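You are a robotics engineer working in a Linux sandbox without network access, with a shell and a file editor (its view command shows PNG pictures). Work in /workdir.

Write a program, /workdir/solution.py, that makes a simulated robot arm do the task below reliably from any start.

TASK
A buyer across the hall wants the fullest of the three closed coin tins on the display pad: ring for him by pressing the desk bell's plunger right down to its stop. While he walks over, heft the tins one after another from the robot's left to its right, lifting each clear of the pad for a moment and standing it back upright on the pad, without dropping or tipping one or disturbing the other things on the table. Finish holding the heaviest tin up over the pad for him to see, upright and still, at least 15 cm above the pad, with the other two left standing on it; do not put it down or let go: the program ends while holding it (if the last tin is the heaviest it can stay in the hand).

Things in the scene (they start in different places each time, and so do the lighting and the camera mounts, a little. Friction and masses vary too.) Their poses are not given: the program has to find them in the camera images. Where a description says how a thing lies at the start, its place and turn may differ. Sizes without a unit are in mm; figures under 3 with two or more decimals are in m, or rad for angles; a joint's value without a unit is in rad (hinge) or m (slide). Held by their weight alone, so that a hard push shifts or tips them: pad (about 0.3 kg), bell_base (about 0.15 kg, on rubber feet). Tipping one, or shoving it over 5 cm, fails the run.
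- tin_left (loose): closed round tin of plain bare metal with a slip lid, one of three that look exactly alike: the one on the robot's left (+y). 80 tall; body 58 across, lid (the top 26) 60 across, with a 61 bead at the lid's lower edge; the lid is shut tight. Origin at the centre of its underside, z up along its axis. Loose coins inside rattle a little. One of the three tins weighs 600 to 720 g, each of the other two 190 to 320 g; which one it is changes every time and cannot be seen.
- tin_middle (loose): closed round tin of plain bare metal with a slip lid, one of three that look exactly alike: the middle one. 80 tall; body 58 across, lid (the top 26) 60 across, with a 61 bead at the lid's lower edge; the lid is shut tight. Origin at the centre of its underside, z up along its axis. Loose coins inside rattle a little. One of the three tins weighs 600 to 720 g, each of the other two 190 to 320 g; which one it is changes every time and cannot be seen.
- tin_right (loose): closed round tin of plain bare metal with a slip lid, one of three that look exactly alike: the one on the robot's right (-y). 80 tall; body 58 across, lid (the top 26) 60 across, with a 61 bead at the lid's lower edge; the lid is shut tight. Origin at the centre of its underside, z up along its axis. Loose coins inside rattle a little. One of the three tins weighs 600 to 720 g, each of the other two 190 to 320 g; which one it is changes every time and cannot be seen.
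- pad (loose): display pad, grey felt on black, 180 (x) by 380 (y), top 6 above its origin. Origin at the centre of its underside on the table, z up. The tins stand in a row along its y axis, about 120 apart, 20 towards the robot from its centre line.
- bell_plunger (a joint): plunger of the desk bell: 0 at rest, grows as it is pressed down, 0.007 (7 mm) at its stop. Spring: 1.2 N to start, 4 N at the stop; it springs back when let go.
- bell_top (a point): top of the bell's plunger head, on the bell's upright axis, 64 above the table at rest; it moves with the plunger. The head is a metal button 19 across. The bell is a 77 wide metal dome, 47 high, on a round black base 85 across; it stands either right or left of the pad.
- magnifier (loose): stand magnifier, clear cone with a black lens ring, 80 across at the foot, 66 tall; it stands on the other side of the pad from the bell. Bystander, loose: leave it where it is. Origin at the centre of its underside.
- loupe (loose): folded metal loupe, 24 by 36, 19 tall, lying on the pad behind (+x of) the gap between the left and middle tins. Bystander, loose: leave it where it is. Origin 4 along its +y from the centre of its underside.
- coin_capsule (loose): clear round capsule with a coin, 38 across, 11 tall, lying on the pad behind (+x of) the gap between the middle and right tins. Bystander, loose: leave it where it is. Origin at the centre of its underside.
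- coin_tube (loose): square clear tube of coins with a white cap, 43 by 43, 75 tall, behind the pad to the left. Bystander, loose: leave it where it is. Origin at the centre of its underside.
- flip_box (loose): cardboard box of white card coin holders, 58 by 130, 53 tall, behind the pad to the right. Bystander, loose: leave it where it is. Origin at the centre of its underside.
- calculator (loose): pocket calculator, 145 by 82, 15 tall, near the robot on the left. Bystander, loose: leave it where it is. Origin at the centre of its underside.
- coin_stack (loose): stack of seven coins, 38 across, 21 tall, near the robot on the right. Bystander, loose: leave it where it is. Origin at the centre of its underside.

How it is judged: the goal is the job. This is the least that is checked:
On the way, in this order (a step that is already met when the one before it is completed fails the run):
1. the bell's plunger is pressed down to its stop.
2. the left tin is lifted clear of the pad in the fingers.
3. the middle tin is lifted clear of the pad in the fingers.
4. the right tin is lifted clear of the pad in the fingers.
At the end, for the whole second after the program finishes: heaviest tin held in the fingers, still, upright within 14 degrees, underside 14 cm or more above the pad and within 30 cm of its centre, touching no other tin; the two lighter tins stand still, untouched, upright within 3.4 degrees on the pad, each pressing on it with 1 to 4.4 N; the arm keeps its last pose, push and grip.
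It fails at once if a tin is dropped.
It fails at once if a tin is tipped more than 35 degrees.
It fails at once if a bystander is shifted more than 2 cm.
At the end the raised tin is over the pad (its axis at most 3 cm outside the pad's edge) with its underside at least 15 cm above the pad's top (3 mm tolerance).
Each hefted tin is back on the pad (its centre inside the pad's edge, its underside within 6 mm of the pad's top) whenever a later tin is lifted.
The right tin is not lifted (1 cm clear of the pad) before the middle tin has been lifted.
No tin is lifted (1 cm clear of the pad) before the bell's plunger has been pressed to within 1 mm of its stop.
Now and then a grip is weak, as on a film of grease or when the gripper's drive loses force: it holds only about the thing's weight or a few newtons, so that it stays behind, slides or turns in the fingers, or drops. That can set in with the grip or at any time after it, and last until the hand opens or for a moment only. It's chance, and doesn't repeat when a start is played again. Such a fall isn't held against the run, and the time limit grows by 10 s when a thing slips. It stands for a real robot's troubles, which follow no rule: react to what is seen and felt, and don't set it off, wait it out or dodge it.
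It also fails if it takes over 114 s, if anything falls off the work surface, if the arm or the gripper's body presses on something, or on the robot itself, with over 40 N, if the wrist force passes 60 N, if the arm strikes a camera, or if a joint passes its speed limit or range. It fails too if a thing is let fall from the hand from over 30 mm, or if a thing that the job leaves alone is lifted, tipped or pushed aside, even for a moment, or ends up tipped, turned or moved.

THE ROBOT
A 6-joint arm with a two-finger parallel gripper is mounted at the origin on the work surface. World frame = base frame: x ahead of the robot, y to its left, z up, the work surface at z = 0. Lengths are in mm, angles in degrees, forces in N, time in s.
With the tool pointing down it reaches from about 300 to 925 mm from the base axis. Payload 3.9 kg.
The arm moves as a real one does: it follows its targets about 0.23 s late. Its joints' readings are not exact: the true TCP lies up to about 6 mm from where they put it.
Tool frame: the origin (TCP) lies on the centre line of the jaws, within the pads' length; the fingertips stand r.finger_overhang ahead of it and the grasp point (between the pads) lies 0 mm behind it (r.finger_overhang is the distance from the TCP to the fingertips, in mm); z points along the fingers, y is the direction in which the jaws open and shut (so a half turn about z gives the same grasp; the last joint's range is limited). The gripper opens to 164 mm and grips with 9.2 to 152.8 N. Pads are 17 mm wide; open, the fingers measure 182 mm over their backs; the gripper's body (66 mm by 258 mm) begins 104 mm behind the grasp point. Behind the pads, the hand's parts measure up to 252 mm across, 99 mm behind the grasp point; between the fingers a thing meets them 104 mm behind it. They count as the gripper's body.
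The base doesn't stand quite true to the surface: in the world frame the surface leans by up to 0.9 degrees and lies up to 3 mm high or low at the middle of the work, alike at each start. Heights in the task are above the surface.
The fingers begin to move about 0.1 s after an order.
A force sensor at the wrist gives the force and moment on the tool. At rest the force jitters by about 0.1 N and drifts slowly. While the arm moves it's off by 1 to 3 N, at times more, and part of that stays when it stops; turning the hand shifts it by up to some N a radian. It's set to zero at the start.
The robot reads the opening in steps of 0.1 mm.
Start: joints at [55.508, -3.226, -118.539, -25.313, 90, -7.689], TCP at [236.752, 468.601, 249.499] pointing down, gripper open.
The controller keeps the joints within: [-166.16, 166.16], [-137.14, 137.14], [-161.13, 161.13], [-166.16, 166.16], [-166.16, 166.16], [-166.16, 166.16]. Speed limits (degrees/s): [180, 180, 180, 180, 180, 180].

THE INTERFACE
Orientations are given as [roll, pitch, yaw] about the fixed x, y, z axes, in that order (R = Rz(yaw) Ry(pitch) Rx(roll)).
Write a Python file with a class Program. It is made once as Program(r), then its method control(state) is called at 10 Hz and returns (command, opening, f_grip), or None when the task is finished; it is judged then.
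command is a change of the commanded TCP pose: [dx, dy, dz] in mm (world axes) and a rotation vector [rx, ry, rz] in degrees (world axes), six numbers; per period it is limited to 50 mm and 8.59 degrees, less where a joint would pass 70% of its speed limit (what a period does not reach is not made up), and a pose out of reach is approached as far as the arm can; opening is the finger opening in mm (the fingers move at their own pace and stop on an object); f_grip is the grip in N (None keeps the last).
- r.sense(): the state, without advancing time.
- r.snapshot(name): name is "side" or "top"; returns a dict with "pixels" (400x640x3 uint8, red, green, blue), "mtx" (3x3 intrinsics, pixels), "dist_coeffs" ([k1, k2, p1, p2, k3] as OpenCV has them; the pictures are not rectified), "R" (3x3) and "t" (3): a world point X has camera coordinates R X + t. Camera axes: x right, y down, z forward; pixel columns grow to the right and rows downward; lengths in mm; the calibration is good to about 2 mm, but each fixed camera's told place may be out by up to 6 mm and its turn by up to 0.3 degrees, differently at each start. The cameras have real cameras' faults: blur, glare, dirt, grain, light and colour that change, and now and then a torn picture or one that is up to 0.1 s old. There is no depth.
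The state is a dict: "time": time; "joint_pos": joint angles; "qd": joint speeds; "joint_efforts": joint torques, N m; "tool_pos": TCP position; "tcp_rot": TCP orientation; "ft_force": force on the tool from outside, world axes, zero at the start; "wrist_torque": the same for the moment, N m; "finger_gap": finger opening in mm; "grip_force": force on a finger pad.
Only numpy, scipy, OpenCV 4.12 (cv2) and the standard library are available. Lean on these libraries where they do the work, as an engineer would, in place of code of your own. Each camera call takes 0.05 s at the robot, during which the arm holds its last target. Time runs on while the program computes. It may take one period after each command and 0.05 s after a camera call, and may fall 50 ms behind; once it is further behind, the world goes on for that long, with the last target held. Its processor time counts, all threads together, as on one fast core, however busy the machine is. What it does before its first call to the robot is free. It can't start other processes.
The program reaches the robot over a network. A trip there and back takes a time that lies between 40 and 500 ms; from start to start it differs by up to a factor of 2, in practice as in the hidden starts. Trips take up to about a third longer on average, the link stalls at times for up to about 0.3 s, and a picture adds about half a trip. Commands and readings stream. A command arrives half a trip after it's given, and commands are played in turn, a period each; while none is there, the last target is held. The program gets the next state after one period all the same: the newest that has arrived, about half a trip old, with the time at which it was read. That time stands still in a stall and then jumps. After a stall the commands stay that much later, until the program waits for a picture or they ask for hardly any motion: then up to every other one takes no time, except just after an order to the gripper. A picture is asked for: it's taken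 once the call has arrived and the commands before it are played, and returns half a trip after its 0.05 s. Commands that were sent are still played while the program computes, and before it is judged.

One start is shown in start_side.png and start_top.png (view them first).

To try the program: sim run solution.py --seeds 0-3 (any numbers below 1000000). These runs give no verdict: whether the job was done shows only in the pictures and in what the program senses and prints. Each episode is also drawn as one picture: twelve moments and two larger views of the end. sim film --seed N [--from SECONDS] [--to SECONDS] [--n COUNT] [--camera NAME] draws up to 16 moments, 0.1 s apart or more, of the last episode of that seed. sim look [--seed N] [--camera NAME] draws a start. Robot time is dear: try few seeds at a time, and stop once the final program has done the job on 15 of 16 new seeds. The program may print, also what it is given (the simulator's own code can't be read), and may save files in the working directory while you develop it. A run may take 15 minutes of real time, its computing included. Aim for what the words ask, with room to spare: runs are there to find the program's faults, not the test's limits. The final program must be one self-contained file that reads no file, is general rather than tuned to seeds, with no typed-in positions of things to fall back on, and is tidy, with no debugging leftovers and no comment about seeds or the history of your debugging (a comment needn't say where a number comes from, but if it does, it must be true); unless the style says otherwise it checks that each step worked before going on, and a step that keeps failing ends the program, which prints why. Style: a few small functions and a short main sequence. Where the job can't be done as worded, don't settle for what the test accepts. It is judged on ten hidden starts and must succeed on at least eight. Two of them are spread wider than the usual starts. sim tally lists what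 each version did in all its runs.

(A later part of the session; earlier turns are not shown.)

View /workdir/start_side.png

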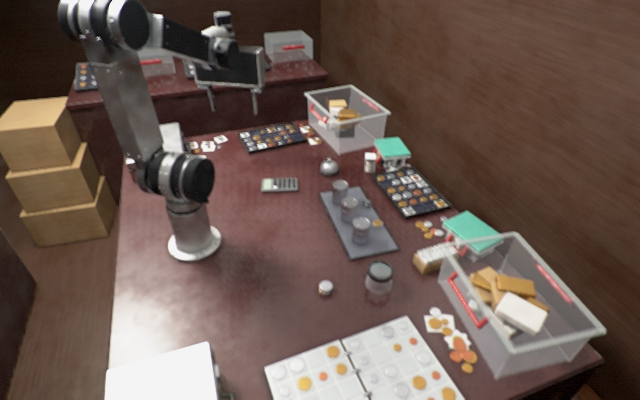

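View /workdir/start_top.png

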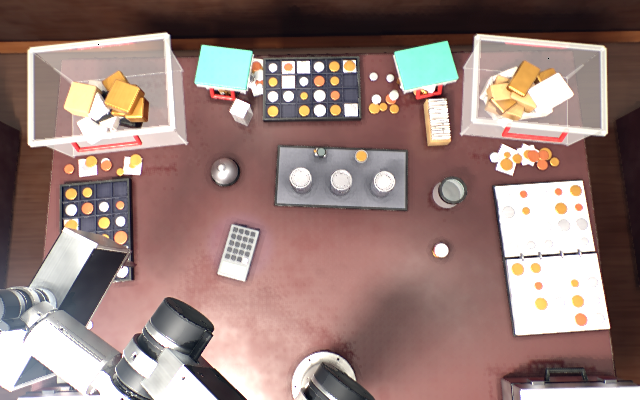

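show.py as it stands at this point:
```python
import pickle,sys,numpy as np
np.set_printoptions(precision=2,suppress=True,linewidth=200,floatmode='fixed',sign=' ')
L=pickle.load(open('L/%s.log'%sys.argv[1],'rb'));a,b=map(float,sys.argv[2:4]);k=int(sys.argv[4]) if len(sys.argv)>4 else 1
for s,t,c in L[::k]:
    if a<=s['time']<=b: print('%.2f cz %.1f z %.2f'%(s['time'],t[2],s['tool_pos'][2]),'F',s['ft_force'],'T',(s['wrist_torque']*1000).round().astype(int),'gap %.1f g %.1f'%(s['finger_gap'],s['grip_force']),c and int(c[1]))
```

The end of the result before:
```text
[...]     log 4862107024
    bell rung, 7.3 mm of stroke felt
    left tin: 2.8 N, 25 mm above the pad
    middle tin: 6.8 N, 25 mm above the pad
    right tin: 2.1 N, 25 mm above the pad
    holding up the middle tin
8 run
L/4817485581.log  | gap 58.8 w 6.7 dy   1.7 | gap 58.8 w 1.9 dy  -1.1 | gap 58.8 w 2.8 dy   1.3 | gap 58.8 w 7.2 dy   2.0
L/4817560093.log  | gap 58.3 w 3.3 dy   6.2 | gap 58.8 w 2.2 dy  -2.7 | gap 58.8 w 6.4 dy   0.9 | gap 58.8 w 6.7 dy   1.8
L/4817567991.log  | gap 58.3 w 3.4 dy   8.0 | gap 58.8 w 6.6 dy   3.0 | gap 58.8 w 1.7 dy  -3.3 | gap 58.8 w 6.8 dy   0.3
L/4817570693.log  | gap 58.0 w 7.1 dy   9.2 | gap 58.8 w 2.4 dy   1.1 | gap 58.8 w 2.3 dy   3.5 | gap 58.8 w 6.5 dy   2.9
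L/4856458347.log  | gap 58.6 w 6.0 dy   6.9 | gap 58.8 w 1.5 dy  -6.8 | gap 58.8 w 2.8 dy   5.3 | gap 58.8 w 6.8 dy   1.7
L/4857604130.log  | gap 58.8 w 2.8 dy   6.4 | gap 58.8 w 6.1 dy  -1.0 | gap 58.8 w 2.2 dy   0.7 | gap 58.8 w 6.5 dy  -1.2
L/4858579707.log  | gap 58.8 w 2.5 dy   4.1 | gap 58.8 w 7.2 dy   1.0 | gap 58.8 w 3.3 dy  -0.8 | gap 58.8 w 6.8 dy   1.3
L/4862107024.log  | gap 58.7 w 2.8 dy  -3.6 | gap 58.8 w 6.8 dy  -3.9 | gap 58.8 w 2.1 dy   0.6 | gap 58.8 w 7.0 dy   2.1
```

```bash
cd /workdir; python3 show.py 4817570693 43.5 54 | cut -c1-110; echo; python3 show.py 4817560093 7 15.5 2| cut -c1-110;echo; python3 show.py 4817485581 45 56 2| cut -c1-110
```

```text
43.52 cz 48.0 z 64.56 F [-0.01  0.35 -1.07] T [-14 -14  11] gap 110.0 g 0.0 110
43.64 cz 48.0 z 55.30 F [ 0.10 -0.03 -0.26] T [-11 -17   2] gap 110.0 g 0.0 110
43.74 cz 48.0 z 51.43 F [ 0.30  0.35 -0.13] T [  0 -23  12] gap 110.0 g 0.0 110
43.84 cz 48.0 z 49.72 F [ 0.50 -0.11 -0.03] T [ -7 -32  10] gap 110.0 g 0.0 110
43.90 cz 48.0 z 49.21 F [ 0.32 -0.01 -0.01] T [-13 -15   1] gap 110.0 g 0.0 110
44.04 cz 48.0 z 48.67 F [ 0.22  0.20 -0.08] T [-16 -25  16] gap 110.0 g 0.0 110
44.15 cz 48.0 z 48.52 F [ 0.14  0.07 -0.11] T [  1 -32  -2] gap 110.0 g 0.0 110
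44.23 cz 48.0 z 48.44 F [ 0.18  0.14  0.05] T [ -6 -32  16] gap 110.0 g 0.0 110
44.35 cz 48.0 z 48.36 F [ 0.19  0.07 -0.03] T [ -4 -30   6] gap 110.0 g 0.0 110
44.43 cz 48.0 z 48.32 F [ 0.31  0.01  0.01] T [ -1 -30  -4] gap 110.0 g 0.0 110
44.54 cz 48.0 z 48.33 F [ 0.20  0.04  0.05] T [-23 -32  -1] gap 110.0 g 0.0 110
44.62 cz 48.0 z 48.31 F [ 0.17  0.08  0.08] T [ -8 -36  10] gap 110.0 g 0.0 0
44.62 cz 48.0 z 48.31 F [ 0.17  0.08  0.08] T [ -8 -36  10] gap 110.0 g 0.0 0
44.62 cz 48.0 z 48.31 F [ 0.17  0.08  0.08] T [ -8 -36  10] gap 110.0 g 0.0 0
44.89 cz 48.0 z 48.28 F [ 0.21  0.03 -0.00] T [ -3 -14   8] gap 110.0 g 0.0 0
45.02 cz 48.0 z 48.29 F [ 0.26  0.09 -0.01] T [ -5 -25   2] gap 110.0 g 0.0 0
45.12 cz 48.0 z 48.31 F [ 0.17  0.04  0.03] T [-16 -28   8] gap 105.8 g 0.0 0
45.22 cz 48.0 z 48.29 F [ 0.11  0.04  0.00] T [-7 -9  3] gap 93.8 g 0.0 0
45.34 cz 48.0 z 48.31 F [ 0.17  0.11 -0.01] T [ -6 -14  -2] gap 75.5 g 0.0 0
45.44 cz 48.0 z 48.36 F [ 0.66  0.12 -0.01] T [ -22 -145   -9] gap 60.6 g 0.3 0
45.55 cz 48.0 z 48.34 F [ 0.11 -0.10  0.55] T [-22  60   6] gap 58.8 g 25.0 0
45.65 cz 48.0 z 48.33 F [ 0.14 -0.04  0.54] T [-13  58   2] gap 58.8 g 25.0 0
45.75 cz 48.0 z 48.35 F [ 0.12 -0.11  0.59] T [-15  49   8] gap 58.8 g 25.0 0
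45.81 cz 49.0 z 48.36 F [ 0.09 -0.06  0.55] T [-11  56  -1] gap 58.8 g 25.0 0
45.95 cz 51.7 z 48.33 F [ 0.09 -0.08  0.51] T [-16  46   9] gap 58.8 g 25.0 0
46.04 cz 55.7 z 48.36 F [ 0.09 -0.10  0.47] T [-19  64  10] gap 58.8 g 25.0 0
46.15 cz 60.5 z 48.35 F [ 0.05 -0.11  0.50] T [-11  52   5] gap 58.8 g 25.0 0
46.23 cz 65.3 z 48.35 F [ 0.40 -0.09  0.42] T [-34 -41   4] gap 58.8 g 25.0 0
46.32 cz 69.3 z 48.44 F [-0.20  0.14 -2.95] T [-22 -19  -1] gap 58.8 g 25.0 0
46.45 cz 72.0 z 50.82 F [-0.46  0.16 -2.94] T [ -8 -14   1] gap 58.8 g 25.0 0
46.50 cz 73.0 z 52.58 F [-0.71  0.43 -2.13] T [-22 -29  -2] gap 58.8 g 25.0 0
46.64 cz 73.0 z 58.82 F [ 0.40 -0.07 -2.04] T [-15 -32   5] gap 58.8 g 25.0 0
46.74 cz 73.0 z 63.36 F [-0.11  0.42 -2.54] T [-14 -26   5] gap 58.8 g 25.0 0
46.85 cz 73.0 z 67.70 F [-0.09 -0.29 -1.85] T [ -8 -13  -2] gap 58.8 g 25.0 0
46.93 cz 73.0 z 70.14 F [-0.27  0.43 -1.69] T [ -9 -21  -5] gap 58.8 g 25.0 0
47.03 cz 73.0 z 71.89 F [ 0.14  0.61 -1.62] T [ -4 -52  23] gap 58.8 g 25.0 0
47.10 cz 73.0 z 72.47 F [ 0.24  0.21 -2.04] T [-12 -43   9] gap 58.8 g 25.0 0
47.24 cz 73.0 z 73.02 F [ 0.14  0.10 -2.29] T [-18 -28  11] gap 58.8 g 25.0 0
47.35 cz 73.0 z 73.15 F [ 0.32  0.05 -2.19] T [-22 -37  10] gap 58.8 g 25.0 0
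47.42 cz 73.0 z 73.19 F [ 0.28  0.12 -2.23] T [-29 -40  -1] gap 58.8 g 25.0 0
47.55 cz 73.0 z 73.23 F [ 0.34  0.07 -2.19] T [-19 -40   5] gap 58.8 g 25.0 0
47.64 cz 73.0 z 73.22 F [ 0.24  0.06 -2.25] T [-20 -36   3] gap 58.8 g 25.0 0
47.75 cz 73.0 z 73.26 F [ 0.36  0.08 -2.25] T [-17 -36  18] gap 58.8 g 25.0 0
47.83 cz 72.0 z 73.28 F [ 0.30  0.01 -2.21] T [-11 -31   4] gap 58.8 g 25.0 0
47.93 cz 71.0 z 73.31 F [ 0.30  0.16 -2.18] T [-16 -33  12] gap 58.8 g 25.0 0
48.04 cz 70.0 z 73.27 F [ 0.34  0.15 -1.62] T [ -4 -73  11] gap 58.9 g 18.6 0
48.13 cz 69.3 z 73.30 F [ 0.29  0.13 -2.44] T [-15 -18  14] gap 58.8 g 25.0 0
48.22 cz 69.3 z 73.30 F [ 0.49  0.05 -2.07] T [-26 -58   6] gap 58.8 g 25.0 0
48.34 cz 69.2 z 73.15 F [ 0.36  0.03 -2.34] T [-15 -33   1] gap 58.8 g 25.0 0
48.45 cz 68.4 z 72.39 F [ 0.41 -0.00 -2.00] T [-24 -55   3] gap 58.8 g 25.0 0
48.52 cz 67.5 z 71.53 F [ 0.09 -0.26 -2.23] T [-29 -31   0] gap 58.8 g 25.0 0
48.64 cz 66.5 z 70.37 F [ 0.18 -0.25 -2.19] T [-19 -34   2] gap 58.8 g 25.0 0
48.73 cz 66.0 z 69.95 F [ 0.00 -0.17 -2.28] T [-20 -31  -7] gap 58.8 g 25.0 0
48.81 cz 65.7 z 69.66 F [-0.25 -0.23 -2.13] T [-17 -14  -1] gap 58.8 g 25.0 0
48.92 cz 65.1 z 69.06 F [-0.27 -0.00 -2.24] T [-32 -21  -3] gap 58.8 g 25.0 0
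48.99 cz 64.5 z 68.53 F [ 0.14 -0.08 -2.12] T [-25 -29  -4] gap 58.8 g 25.0 0
49.13 cz 63.5 z 67.33 F [-0.14  0.15 -2.19] T [-11 -14   2] gap 58.8 g 25.0 0
49.23 cz 62.7 z 66.70 F [ 0.07  0.03 -2.30] T [  0 -20   6] gap 58.8 g 25.0 0
49.35 cz 62.1 z 66.08 F [ 0.06  0.01 -2.36] T [-16 -28   5] gap 58.8 g 25.0 0
49.45 cz 61.6 z 65.56 F [-0.16 -0.25 -2.44] T [-23 -21   1] gap 58.8 g 25.0 0
49.55 cz 60.9 z 64.87 F [-0.08  0.30 -2.41] T [-24 -17 -12] gap 58.8 g 25.0 0
49.64 cz 60.1 z 64.14 F [-0.32 -0.10 -2.52] T [-23 -10  -4] gap 58.8 g 25.0 0
49.74 cz 59.4 z 63.38 F [-0.13  0.26 -2.60] T [-19  -9   7] gap 58.8 g 25.0 0
49.84 cz 58.7 z 62.71 F [-0.30  0.15 -2.53] T [-6 -3 -5] gap 58.8 g 25.0 0
49.92 cz 58.2 z 62.19 F [-0.27  0.23 -2.46] T [-11   8  -3] gap 58.8 g 25.0 0
50.02 cz 57.5 z 61.52 F [-0.26  0.20 -2.69] T [-11 -10  -5] gap 58.8 g 25.0 0
50.14 cz 56.7 z 60.72 F [-0.44  0.08 -2.76] T [-13   5 -10] gap 58.8 g 25.0 0
50.25 cz 55.9 z 59.94 F [-0.53 -0.08 -2.68] T [-30  13 -14] gap 58.8 g 25.0 0
50.34 cz 55.4 z 59.37 F [-0.32 -0.17 -2.41] T [-18   6  -9] gap 58.8 g 25.0 0
50.42 cz 54.9 z 58.86 F [-0.13 -0.13 -2.34] T [-13 -14   4] gap 58.8 g 25.0 0
50.53 cz 54.1 z 58.12 F [-0.26  0.02 -2.31] T [-20  -5 -11] gap 58.8 g 25.0 0
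50.64 cz 53.3 z 57.31 F [ 0.01  0.07 -2.78] T [-17  -3 -11] gap 58.8 g 25.0 0
50.74 cz 52.6 z 56.59 F [ 0.01 -0.05 -2.49] T [-10 -11   3] gap 58.8 g 25.0 0
50.85 cz 51.9 z 55.93 F [-0.24  0.05 -2.63] T [ -6 -10   6] gap 58.8 g 25.0 0
50.92 cz 51.4 z 55.44 F [-0.10  0.08 -2.43] T [-19 -18  -4] gap 58.8 g 25.0 0
51.02 cz 50.8 z 54.83 F [-0.18  0.09 -2.41] T [-18 -11   0] gap 58.8 g 25.0 0
51.14 cz 49.9 z 53.92 F [ 0.07  0.13 -2.43] T [ -7 -17  11] gap 58.8 g 25.0 0
51.25 cz 49.2 z 53.16 F [-0.25  0.08 -2.49] T [ -7 -15  -2] gap 58.8 g 25.0 0
51.35 cz 52.8 z 53.10 F [-2.66  1.10  9.58] T [ 250 1079  -14] gap 58.8 g 25.0 0
51.44 cz 52.8 z 53.09 F [-3.64  1.50 15.84] T [ 374 1613  -19] gap 58.8 g 25.0 110
51.52 cz 52.8 z 53.08 F [-4.98  2.16 22.69] T [ 518 2192  -30] gap 58.8 g 25.0 110
51.64 cz 52.8 z 52.98 F [-6.23  3.17 30.99] T [ 803 2695  -33] gap 58.8 g 25.0 110
51.75 cz 52.8 z 53.04 F [  0.91   0.37  17.39] T [ 130  281    2] gap 58.8 g 25.0 110
51.84 cz 52.8 z 52.14 F [-0.41  0.38 -0.27] T [  4  48   4] gap 64.9 g 0.0 110
51.92 cz 52.8 z 52.22 F [-0.05  0.12  0.21] T [ -7 -22   1] gap 76.2 g 0.0 110
52.03 cz 54.8 z 52.50 F [-0.04  0.13  0.35] T [ -8 -28   4] gap 92.2 g 0.0 110
52.15 cz 60.5 z 52.68 F [-0.05  0.18  0.13] T [-11 -23  -2] gap 107.2 g 0.0 110
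52.25 cz 69.6 z 52.78 F [ 0.03  0.14 -0.06] T [-21 -25   6] gap 109.7 g 0.0 110
52.33 cz 81.2 z 52.85 F [ 0.02  0.03  0.04] T [-17 -20   7] gap 109.9 g 0.0 110
52.45 cz 94.5 z 53.28 F [-0.11  0.18 -0.49] T [  1 -20   7] gap 110.0 g 0.0 110
52.54 cz 108.3 z 55.30 F [ 0.11  0.17 -0.75] T [  0 -24   4] gap 110.0 g 0.0 110
52.65 cz 121.6 z 60.74 F [ 0.11  0.80 -0.43] T [ -2 -29  -3] gap 110.0 g 0.0 110
52.73 cz 133.2 z 66.43 F [ 0.03  0.46 -0.69] T [-12 -12  -8] gap 110.0 g 0.0 110
52.81 cz 142.3 z 74.35 F [ 0.68  0.47  0.12] T [  4 -12  11] gap 110.0 g 0.0 110
52.93 cz 148.0 z 88.90 F [ 0.05  0.08 -1.23] T [ -4 -14   3] gap 110.0 g 0.0 110
53.04 cz 150.0 z 102.79 F [ 0.26  0.07 -0.27] T [-19 -18   0] gap 110.0 g 0.0 110
53.14 cz 150.0 z 115.61 F [-0.11  0.80 -0.55] T [ 2 -6 -2] gap 110.0 g 0.0 110
53.23 cz 150.0 z 126.36 F [ 0.35  0.57  0.60] T [ -3 -19   1] gap 110.0 g 0.0 110
53.35 cz 150.0 z 137.57 F [ 0.02 -0.45  0.79] T [ -6 -16   6] gap 110.0 g 0.0 110
53.44 cz 150.0 z 143.64 F [-0.20  0.56  0.82] T [-12 -13   6] gap 110.0 g 0.0 110
53.54 cz 150.0 z 147.34 F [-0.40 -1.12  0.57] T [-114   30  -11] gap 110.0 g 0.0 110
53.61 cz 150.0 z 148.56 F [-0.52 -0.64  0.27] T [-119   31  -10] gap 110.0 g 0.0 110
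53.72 cz 150.0 z 149.94 F [ 0.30 -1.27  0.07] T [-150   41  -17] gap 110.0 g 0.0 110
53.85 cz 150.0 z 150.58 F [ 0.26 -2.02 -0.99] T [-155    8    1] gap 110.0 g 0.0 110
53.95 cz 150.0 z 150.73 F [ 0.81 -1.62  0.68] T [-133  -20   -2] gap 110.0 g 0.0 110

7.03 cz 154.7 z 168.61 F [-2.34 -0.29  0.12] T [-61 -30 -10] gap 0.5 g 0.0 0
7.23 cz 152.1 z 163.34 F [-1.30 -1.40  0.07] T [-59 -17  -4] gap 0.5 g 0.0 0
7.42 cz 150.5 z 159.22 F [-0.83 -1.58  0.18] T [-87  -1   1] gap 0.5 g 0.0 0
7.63 cz 150.0 z 155.30 F [ 0.59 -0.37 -1.40] T [-73  13   0] gap 0.5 g 0.0 0
7.78 cz 144.2 z 153.35 F [-1.37 -1.35  0.11] T [-61  20  -3] gap 0.5 g 0.0 0
8.03 cz 128.9 z 151.08 F [-0.55  0.05  0.50] T [-81  19 -11] gap 0.5 g 0.0 0
8.18 cz 110.1 z 150.31 F [-0.33 -0.27  0.10] T [-69  28   5] gap 0.5 g 0.0 0
8.43 cz 94.8 z 144.02 F [-0.29 -0.83  0.95] T [-37   3 -16] gap 0.5 g 0.0 0
8.63 cz 89.0 z 129.50 F [ 0.57 -0.63  0.32] T [-28   5  -1] gap 0.5 g 0.0 0
8.82 cz 89.0 z 113.35 F [-0.24 -0.11 -0.22] T [-41  -6  -3] gap 0.5 g 0.0 0
9.03 cz 89.0 z 97.93 F [-0.77  0.03 -0.78] T [-17 -23  -4] gap 0.5 g 0.0 0
9.23 cz 89.0 z 91.00 F [-0.57  0.01 -0.19] T [-15  -5  -5] gap 0.5 g 0.0 0
9.43 cz 89.0 z 89.70 F [-0.34 -0.35  0.27] T [-41  -3  -8] gap 0.5 g 0.0 0
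9.59 cz 89.0 z 89.42 F [-0.44 -0.49  0.44] T [-38 -23  -7] gap 0.5 g 0.0 0
9.82 cz 89.0 z 89.34 F [-0.49 -0.41  0.46] T [-43  -8  -7] gap 0.5 g 0.0 0
10.03 cz 88.1 z 89.29 F [-0.53 -0.37  0.49] T [-36  -8   0] gap 0.5 g 0.0 0
10.22 cz 86.4 z 89.31 F [-0.43 -0.48  0.40] T [-50   1  -3] gap 0.5 g 0.0 0
10.41 cz 85.7 z 89.18 F [-0.59 -0.34  0.54] T [-42  -9  -9] gap 0.5 g 0.0 0
10.62 cz 84.5 z 87.92 F [-0.60 -0.46 -0.05] T [-42  -1  -1] gap 0.5 g 0.0 0
10.83 cz 83.0 z 86.45 F [-0.73 -0.14 -0.06] T [-18  -8 -12] gap 0.5 g 0.0 0
11.01 cz 82.3 z 85.76 F [-0.62 -0.08  0.06] T [-26 -11  -9] gap 0.5 g 0.0 0
11.23 cz 80.8 z 84.28 F [-0.42  0.01  0.04] T [ -6 -14 -20] gap 0.5 g 0.0 0
11.43 cz 79.6 z 83.11 F [-0.67  0.03  0.01] T [-24  12  -5] gap 0.5 g 0.0 0
11.63 cz 78.6 z 82.06 F [-0.75 -0.19  0.29] T [-21   4  -2] gap 0.5 g 0.0 0
11.83 cz 77.2 z 80.72 F [-0.54  0.03 -0.01] T [-26  -7 -13] gap 0.5 g 0.0 0
12.03 cz 76.2 z 79.66 F [-0.32 -0.10 -0.12] T [-38 -14   0] gap 0.5 g 0.0 0
12.24 cz 74.9 z 78.37 F [-0.70 -0.31 -0.06] T [-41  -6  -4] gap 0.5 g 0.0 0
12.43 cz 73.8 z 77.28 F [-1.38  0.21  1.05] T [  75  137   12] gap 0.5 g 0.5 0
12.59 cz 73.0 z 76.48 F [-1.41  0.21  1.27] T [  65  175    1] gap 0.5 g 0.7 0
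12.84 cz 72.2 z 74.93 F [-1.28  0.26  2.05] T [ 89 212  -5] gap 0.5 g 1.0 0
13.03 cz 72.1 z 73.92 F [-1.49  0.16  2.49] T [  74  242    3] gap 0.5 g 1.2 0
13.22 cz 71.3 z 73.03 F [-1.20 -0.04  2.62] T [  62  253   11] gap 0.5 g 1.4 0
13.41 cz 70.8 z 72.58 F [-1.32 -0.01  2.82] T [ 31 258  -2] gap 0.5 g 1.4 0
13.64 cz 70.4 z 72.19 F [-1.32  0.10  3.11] T [  22  273    3] gap 0.5 g 1.5 0
13.84 cz 69.8 z 71.57 F [-1.38 -0.15  3.11] T [ -7 279   7] gap 0.5 g 1.7 0
14.04 cz 69.3 z 71.10 F [-1.26 -0.13  3.36] T [-16 275  -3] gap 0.5 g 1.7 0
14.22 cz 68.8 z 70.64 F [-1.43 -0.21  3.41] T [-28 293  -4] gap 0.5 g 1.8 0
14.40 cz 68.4 z 70.20 F [-2.36  0.48  5.89] T [166 571  -1] gap 0.5 g 3.0 0
14.62 cz 68.4 z 69.95 F [-5.31  2.97 11.86] T [  861  1421    38] gap 0.5 g 6.0 0
14.83 cz 69.8 z 69.87 F [-5.51  4.18 15.26] T [ 1160  1484    35] gap 0.5 g 7.7 0
15.03 cz 78.7 z 69.77 F [-6.54  4.88 17.45] T [ 1386  1684    36] gap 0.5 g 8.8 0
15.22 cz 87.6 z 69.79 F [-6.51  5.01 17.69] T [ 1409  1698    28] gap 0.5 g 9.0 0
15.43 cz 92.0 z 71.15 F [ 1.45 -0.85  2.66] T [-322 -438  -11] gap 0.5 g 1.7 110

45.02 cz 48.0 z 48.50 F [ 0.37 -0.08 -0.05] T [-13 -24  -7] gap 110.0 g 0.0 110
45.19 cz 48.0 z 48.40 F [ 0.24 -0.15  0.01] T [ 12 -16  -8] gap 110.0 g 0.0 110
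45.40 cz 48.0 z 48.33 F [ 0.26 -0.16  0.08] T [  0 -15 -13] gap 110.0 g 0.0 110
45.61 cz 48.0 z 48.31 F [ 0.19 -0.08  0.12] T [-13 -16  -6] gap 110.0 g 0.0 0
45.82 cz 48.0 z 48.28 F [ 0.12 -0.19  0.06] T [ -6 -15   5] gap 110.0 g 0.0 0
46.01 cz 48.0 z 48.31 F [ 0.17 -0.19  0.04] T [ -5  -7 -11] gap 91.4 g 0.0 0
46.20 cz 48.0 z 48.35 F [ 1.01  0.04  0.12] T [  50 -192   -5] gap 63.1 g 0.3 0
46.41 cz 48.0 z 48.36 F [ 0.15 -0.36  0.50] T [-15  54   0] gap 58.8 g 25.0 0
46.59 cz 48.0 z 48.32 F [-0.11 -0.31  0.63] T [ -4 109   4] gap 58.9 g 15.8 0
46.77 cz 51.7 z 48.35 F [-0.17 -0.18  0.61] T [ -2 112  -1] gap 58.9 g 15.8 0
46.99 cz 60.5 z 48.35 F [-0.20 -0.20  0.68] T [-17 113  -5] gap 58.9 g 15.8 0
47.20 cz 69.3 z 48.60 F [ 0.06 -0.36 -1.75] T [-44 -90   1] gap 58.9 g 15.8 0
47.41 cz 73.0 z 53.91 F [ 0.63 -0.73 -3.10] T [ 3 -5 -9] gap 58.8 g 25.0 0
47.57 cz 73.0 z 61.09 F [-0.04 -0.27 -2.70] T [  4 -29  -2] gap 58.8 g 25.0 0
47.82 cz 73.0 z 70.34 F [ 0.05 -0.12 -2.26] T [ -1 -15 -13] gap 58.8 g 25.0 0
47.97 cz 73.0 z 72.46 F [ 0.05 -0.71 -2.87] T [-14 -23 -11] gap 58.8 g 25.0 0
48.22 cz 73.0 z 73.12 F [-0.04 -0.28 -2.72] T [-14 -13  -5] gap 58.8 g 25.0 0
48.40 cz 73.0 z 73.24 F [-0.03 -0.30 -2.73] T [-12  -6  -1] gap 58.8 g 25.0 0
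48.58 cz 73.0 z 73.28 F [ 0.00 -0.18 -2.73] T [-12 -32   8] gap 58.8 g 25.0 0
48.81 cz 71.0 z 73.31 F [-0.09 -0.22 -2.76] T [-13  -1  -3] gap 58.8 g 25.0 0
49.01 cz 69.3 z 73.30 F [-0.10 -0.18 -2.80] T [ -2 -13  -5] gap 58.8 g 25.0 0
49.22 cz 69.1 z 73.14 F [-0.45 -0.12 -2.68] T [-14 -27  -4] gap 58.8 g 25.0 0
49.42 cz 68.0 z 71.37 F [-0.17 -0.41 -2.92] T [ 4 -4 -1] gap 58.8 g 25.0 0
49.62 cz 66.0 z 69.97 F [-0.08 -0.32 -2.84] T [ -6 -14  -4] gap 58.8 g 25.0 0
49.79 cz 65.1 z 69.13 F [ 0.39 -0.58 -2.93] T [  8 -16   1] gap 58.8 g 25.0 0
50.01 cz 63.3 z 67.26 F [-0.20 -0.57 -2.30] T [  4 -20  -4] gap 58.8 g 25.0 0
50.22 cz 62.0 z 65.95 F [-0.17 -0.46 -2.53] T [ -4 -13   4] gap 58.8 g 25.0 0
50.41 cz 60.7 z 64.70 F [ 0.22 -0.48 -2.55] T [-10   1  -4] gap 58.8 g 25.0 0
50.62 cz 59.1 z 63.13 F [ 0.28 -0.24 -2.37] T [  4 -14 -13] gap 58.8 g 25.0 0
50.79 cz 58.0 z 61.99 F [ 0.33 -0.20 -2.52] T [  0 -14  -8] gap 58.8 g 25.0 0
50.99 cz 56.6 z 60.64 F [ 0.26 -0.53 -2.50] T [ -1 -27  -4] gap 58.8 g 25.0 0
51.22 cz 55.0 z 59.03 F [-0.07 -0.53 -2.50] T [  0 -36   0] gap 58.8 g 25.0 0
51.40 cz 53.9 z 57.91 F [-0.34 -0.09 -2.28] T [ 11 -22   0] gap 58.8 g 25.0 0
51.60 cz 52.4 z 56.35 F [-0.20 -0.17 -2.23] T [  7 -39  -7] gap 58.8 g 25.0 0
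51.80 cz 51.1 z 55.07 F [ 0.01 -0.37 -2.74] T [  6 -17 -11] gap 58.8 g 25.0 0
52.02 cz 49.7 z 53.69 F [-0.25 -0.26 -2.57] T [  8 -11   0] gap 58.8 g 25.0 0
52.21 cz 48.2 z 52.24 F [-0.39 -0.17 -2.50] T [-13 -22   8] gap 58.8 g 25.0 0
52.40 cz 47.0 z 50.98 F [-0.28 -0.13 -2.75] T [ -4 -23   9] gap 58.8 g 25.0 0
52.58 cz 50.2 z 50.50 F [-3.12  1.09 12.67] T [ 392 1298  -44] gap 58.8 g 25.0 110
52.82 cz 50.2 z 50.52 F [-5.31  2.28 27.12] T [ 765 2305  -56] gap 58.8 g 25.0 110
53.01 cz 50.2 z 49.67 F [-0.39 -0.46 -0.42] T [ 27  30   4] gap 65.9 g 0.0 110
53.21 cz 52.3 z 50.04 F [-0.20 -0.63  0.02] T [  5 -30 -10] gap 94.6 g 0.0 110
53.38 cz 67.5 z 50.29 F [-0.06 -0.60  0.12] T [ 18 -25 -12] gap 109.4 g 0.0 110
53.62 cz 93.0 z 50.86 F [-0.20 -0.01 -0.09] T [ 9  1  1] gap 110.0 g 0.0 110
53.81 cz 120.8 z 58.31 F [-0.02 -0.23 -0.44] T [-13 -25   4] gap 110.0 g 0.0 110
54.02 cz 142.1 z 77.97 F [-0.31  0.68 -0.15] T [-12 -34  -3] gap 110.0 g 0.0 110
54.22 cz 150.0 z 103.73 F [ 0.56  0.31 -0.78] T [ -4 -25 -22] gap 110.0 g 0.0 110
54.42 cz 150.0 z 128.43 F [ 0.21 -0.25  1.54] T [-10 -19   8] gap 110.0 g 0.0 110
54.60 cz 150.0 z 143.46 F [-0.28 -0.18  0.70] T [ -2 -26 -17] gap 110.0 g 0.0 110
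54.82 cz 150.0 z 149.07 F [-0.54 -1.85 -0.32] T [-156   31   -9] gap 110.0 g 0.0 110
55.00 cz 150.0 z 150.20 F [-0.81 -0.49 -1.39] T [-149   -2   -2] gap 110.0 g 0.0 110
55.19 cz 150.0 z 150.81 F [-0.46 -0.90  0.19] T [-79 -41 -17] gap 110.0 g 0.0 110
55.37 cz 150.0 z 150.90 F [ 0.21  0.97  0.35] T [  7 -72  -4] gap 110.0 g 0.0 110
55.59 cz 141.9 z 150.86 F [-0.21  0.89  1.17] T [139 -43 -12] gap 110.0 g 0.0 110
55.81 cz 120.2 z 150.81 F [-0.52  1.58  1.42] T [167  -9  -8] gap 110.0 g 0.0 110
```

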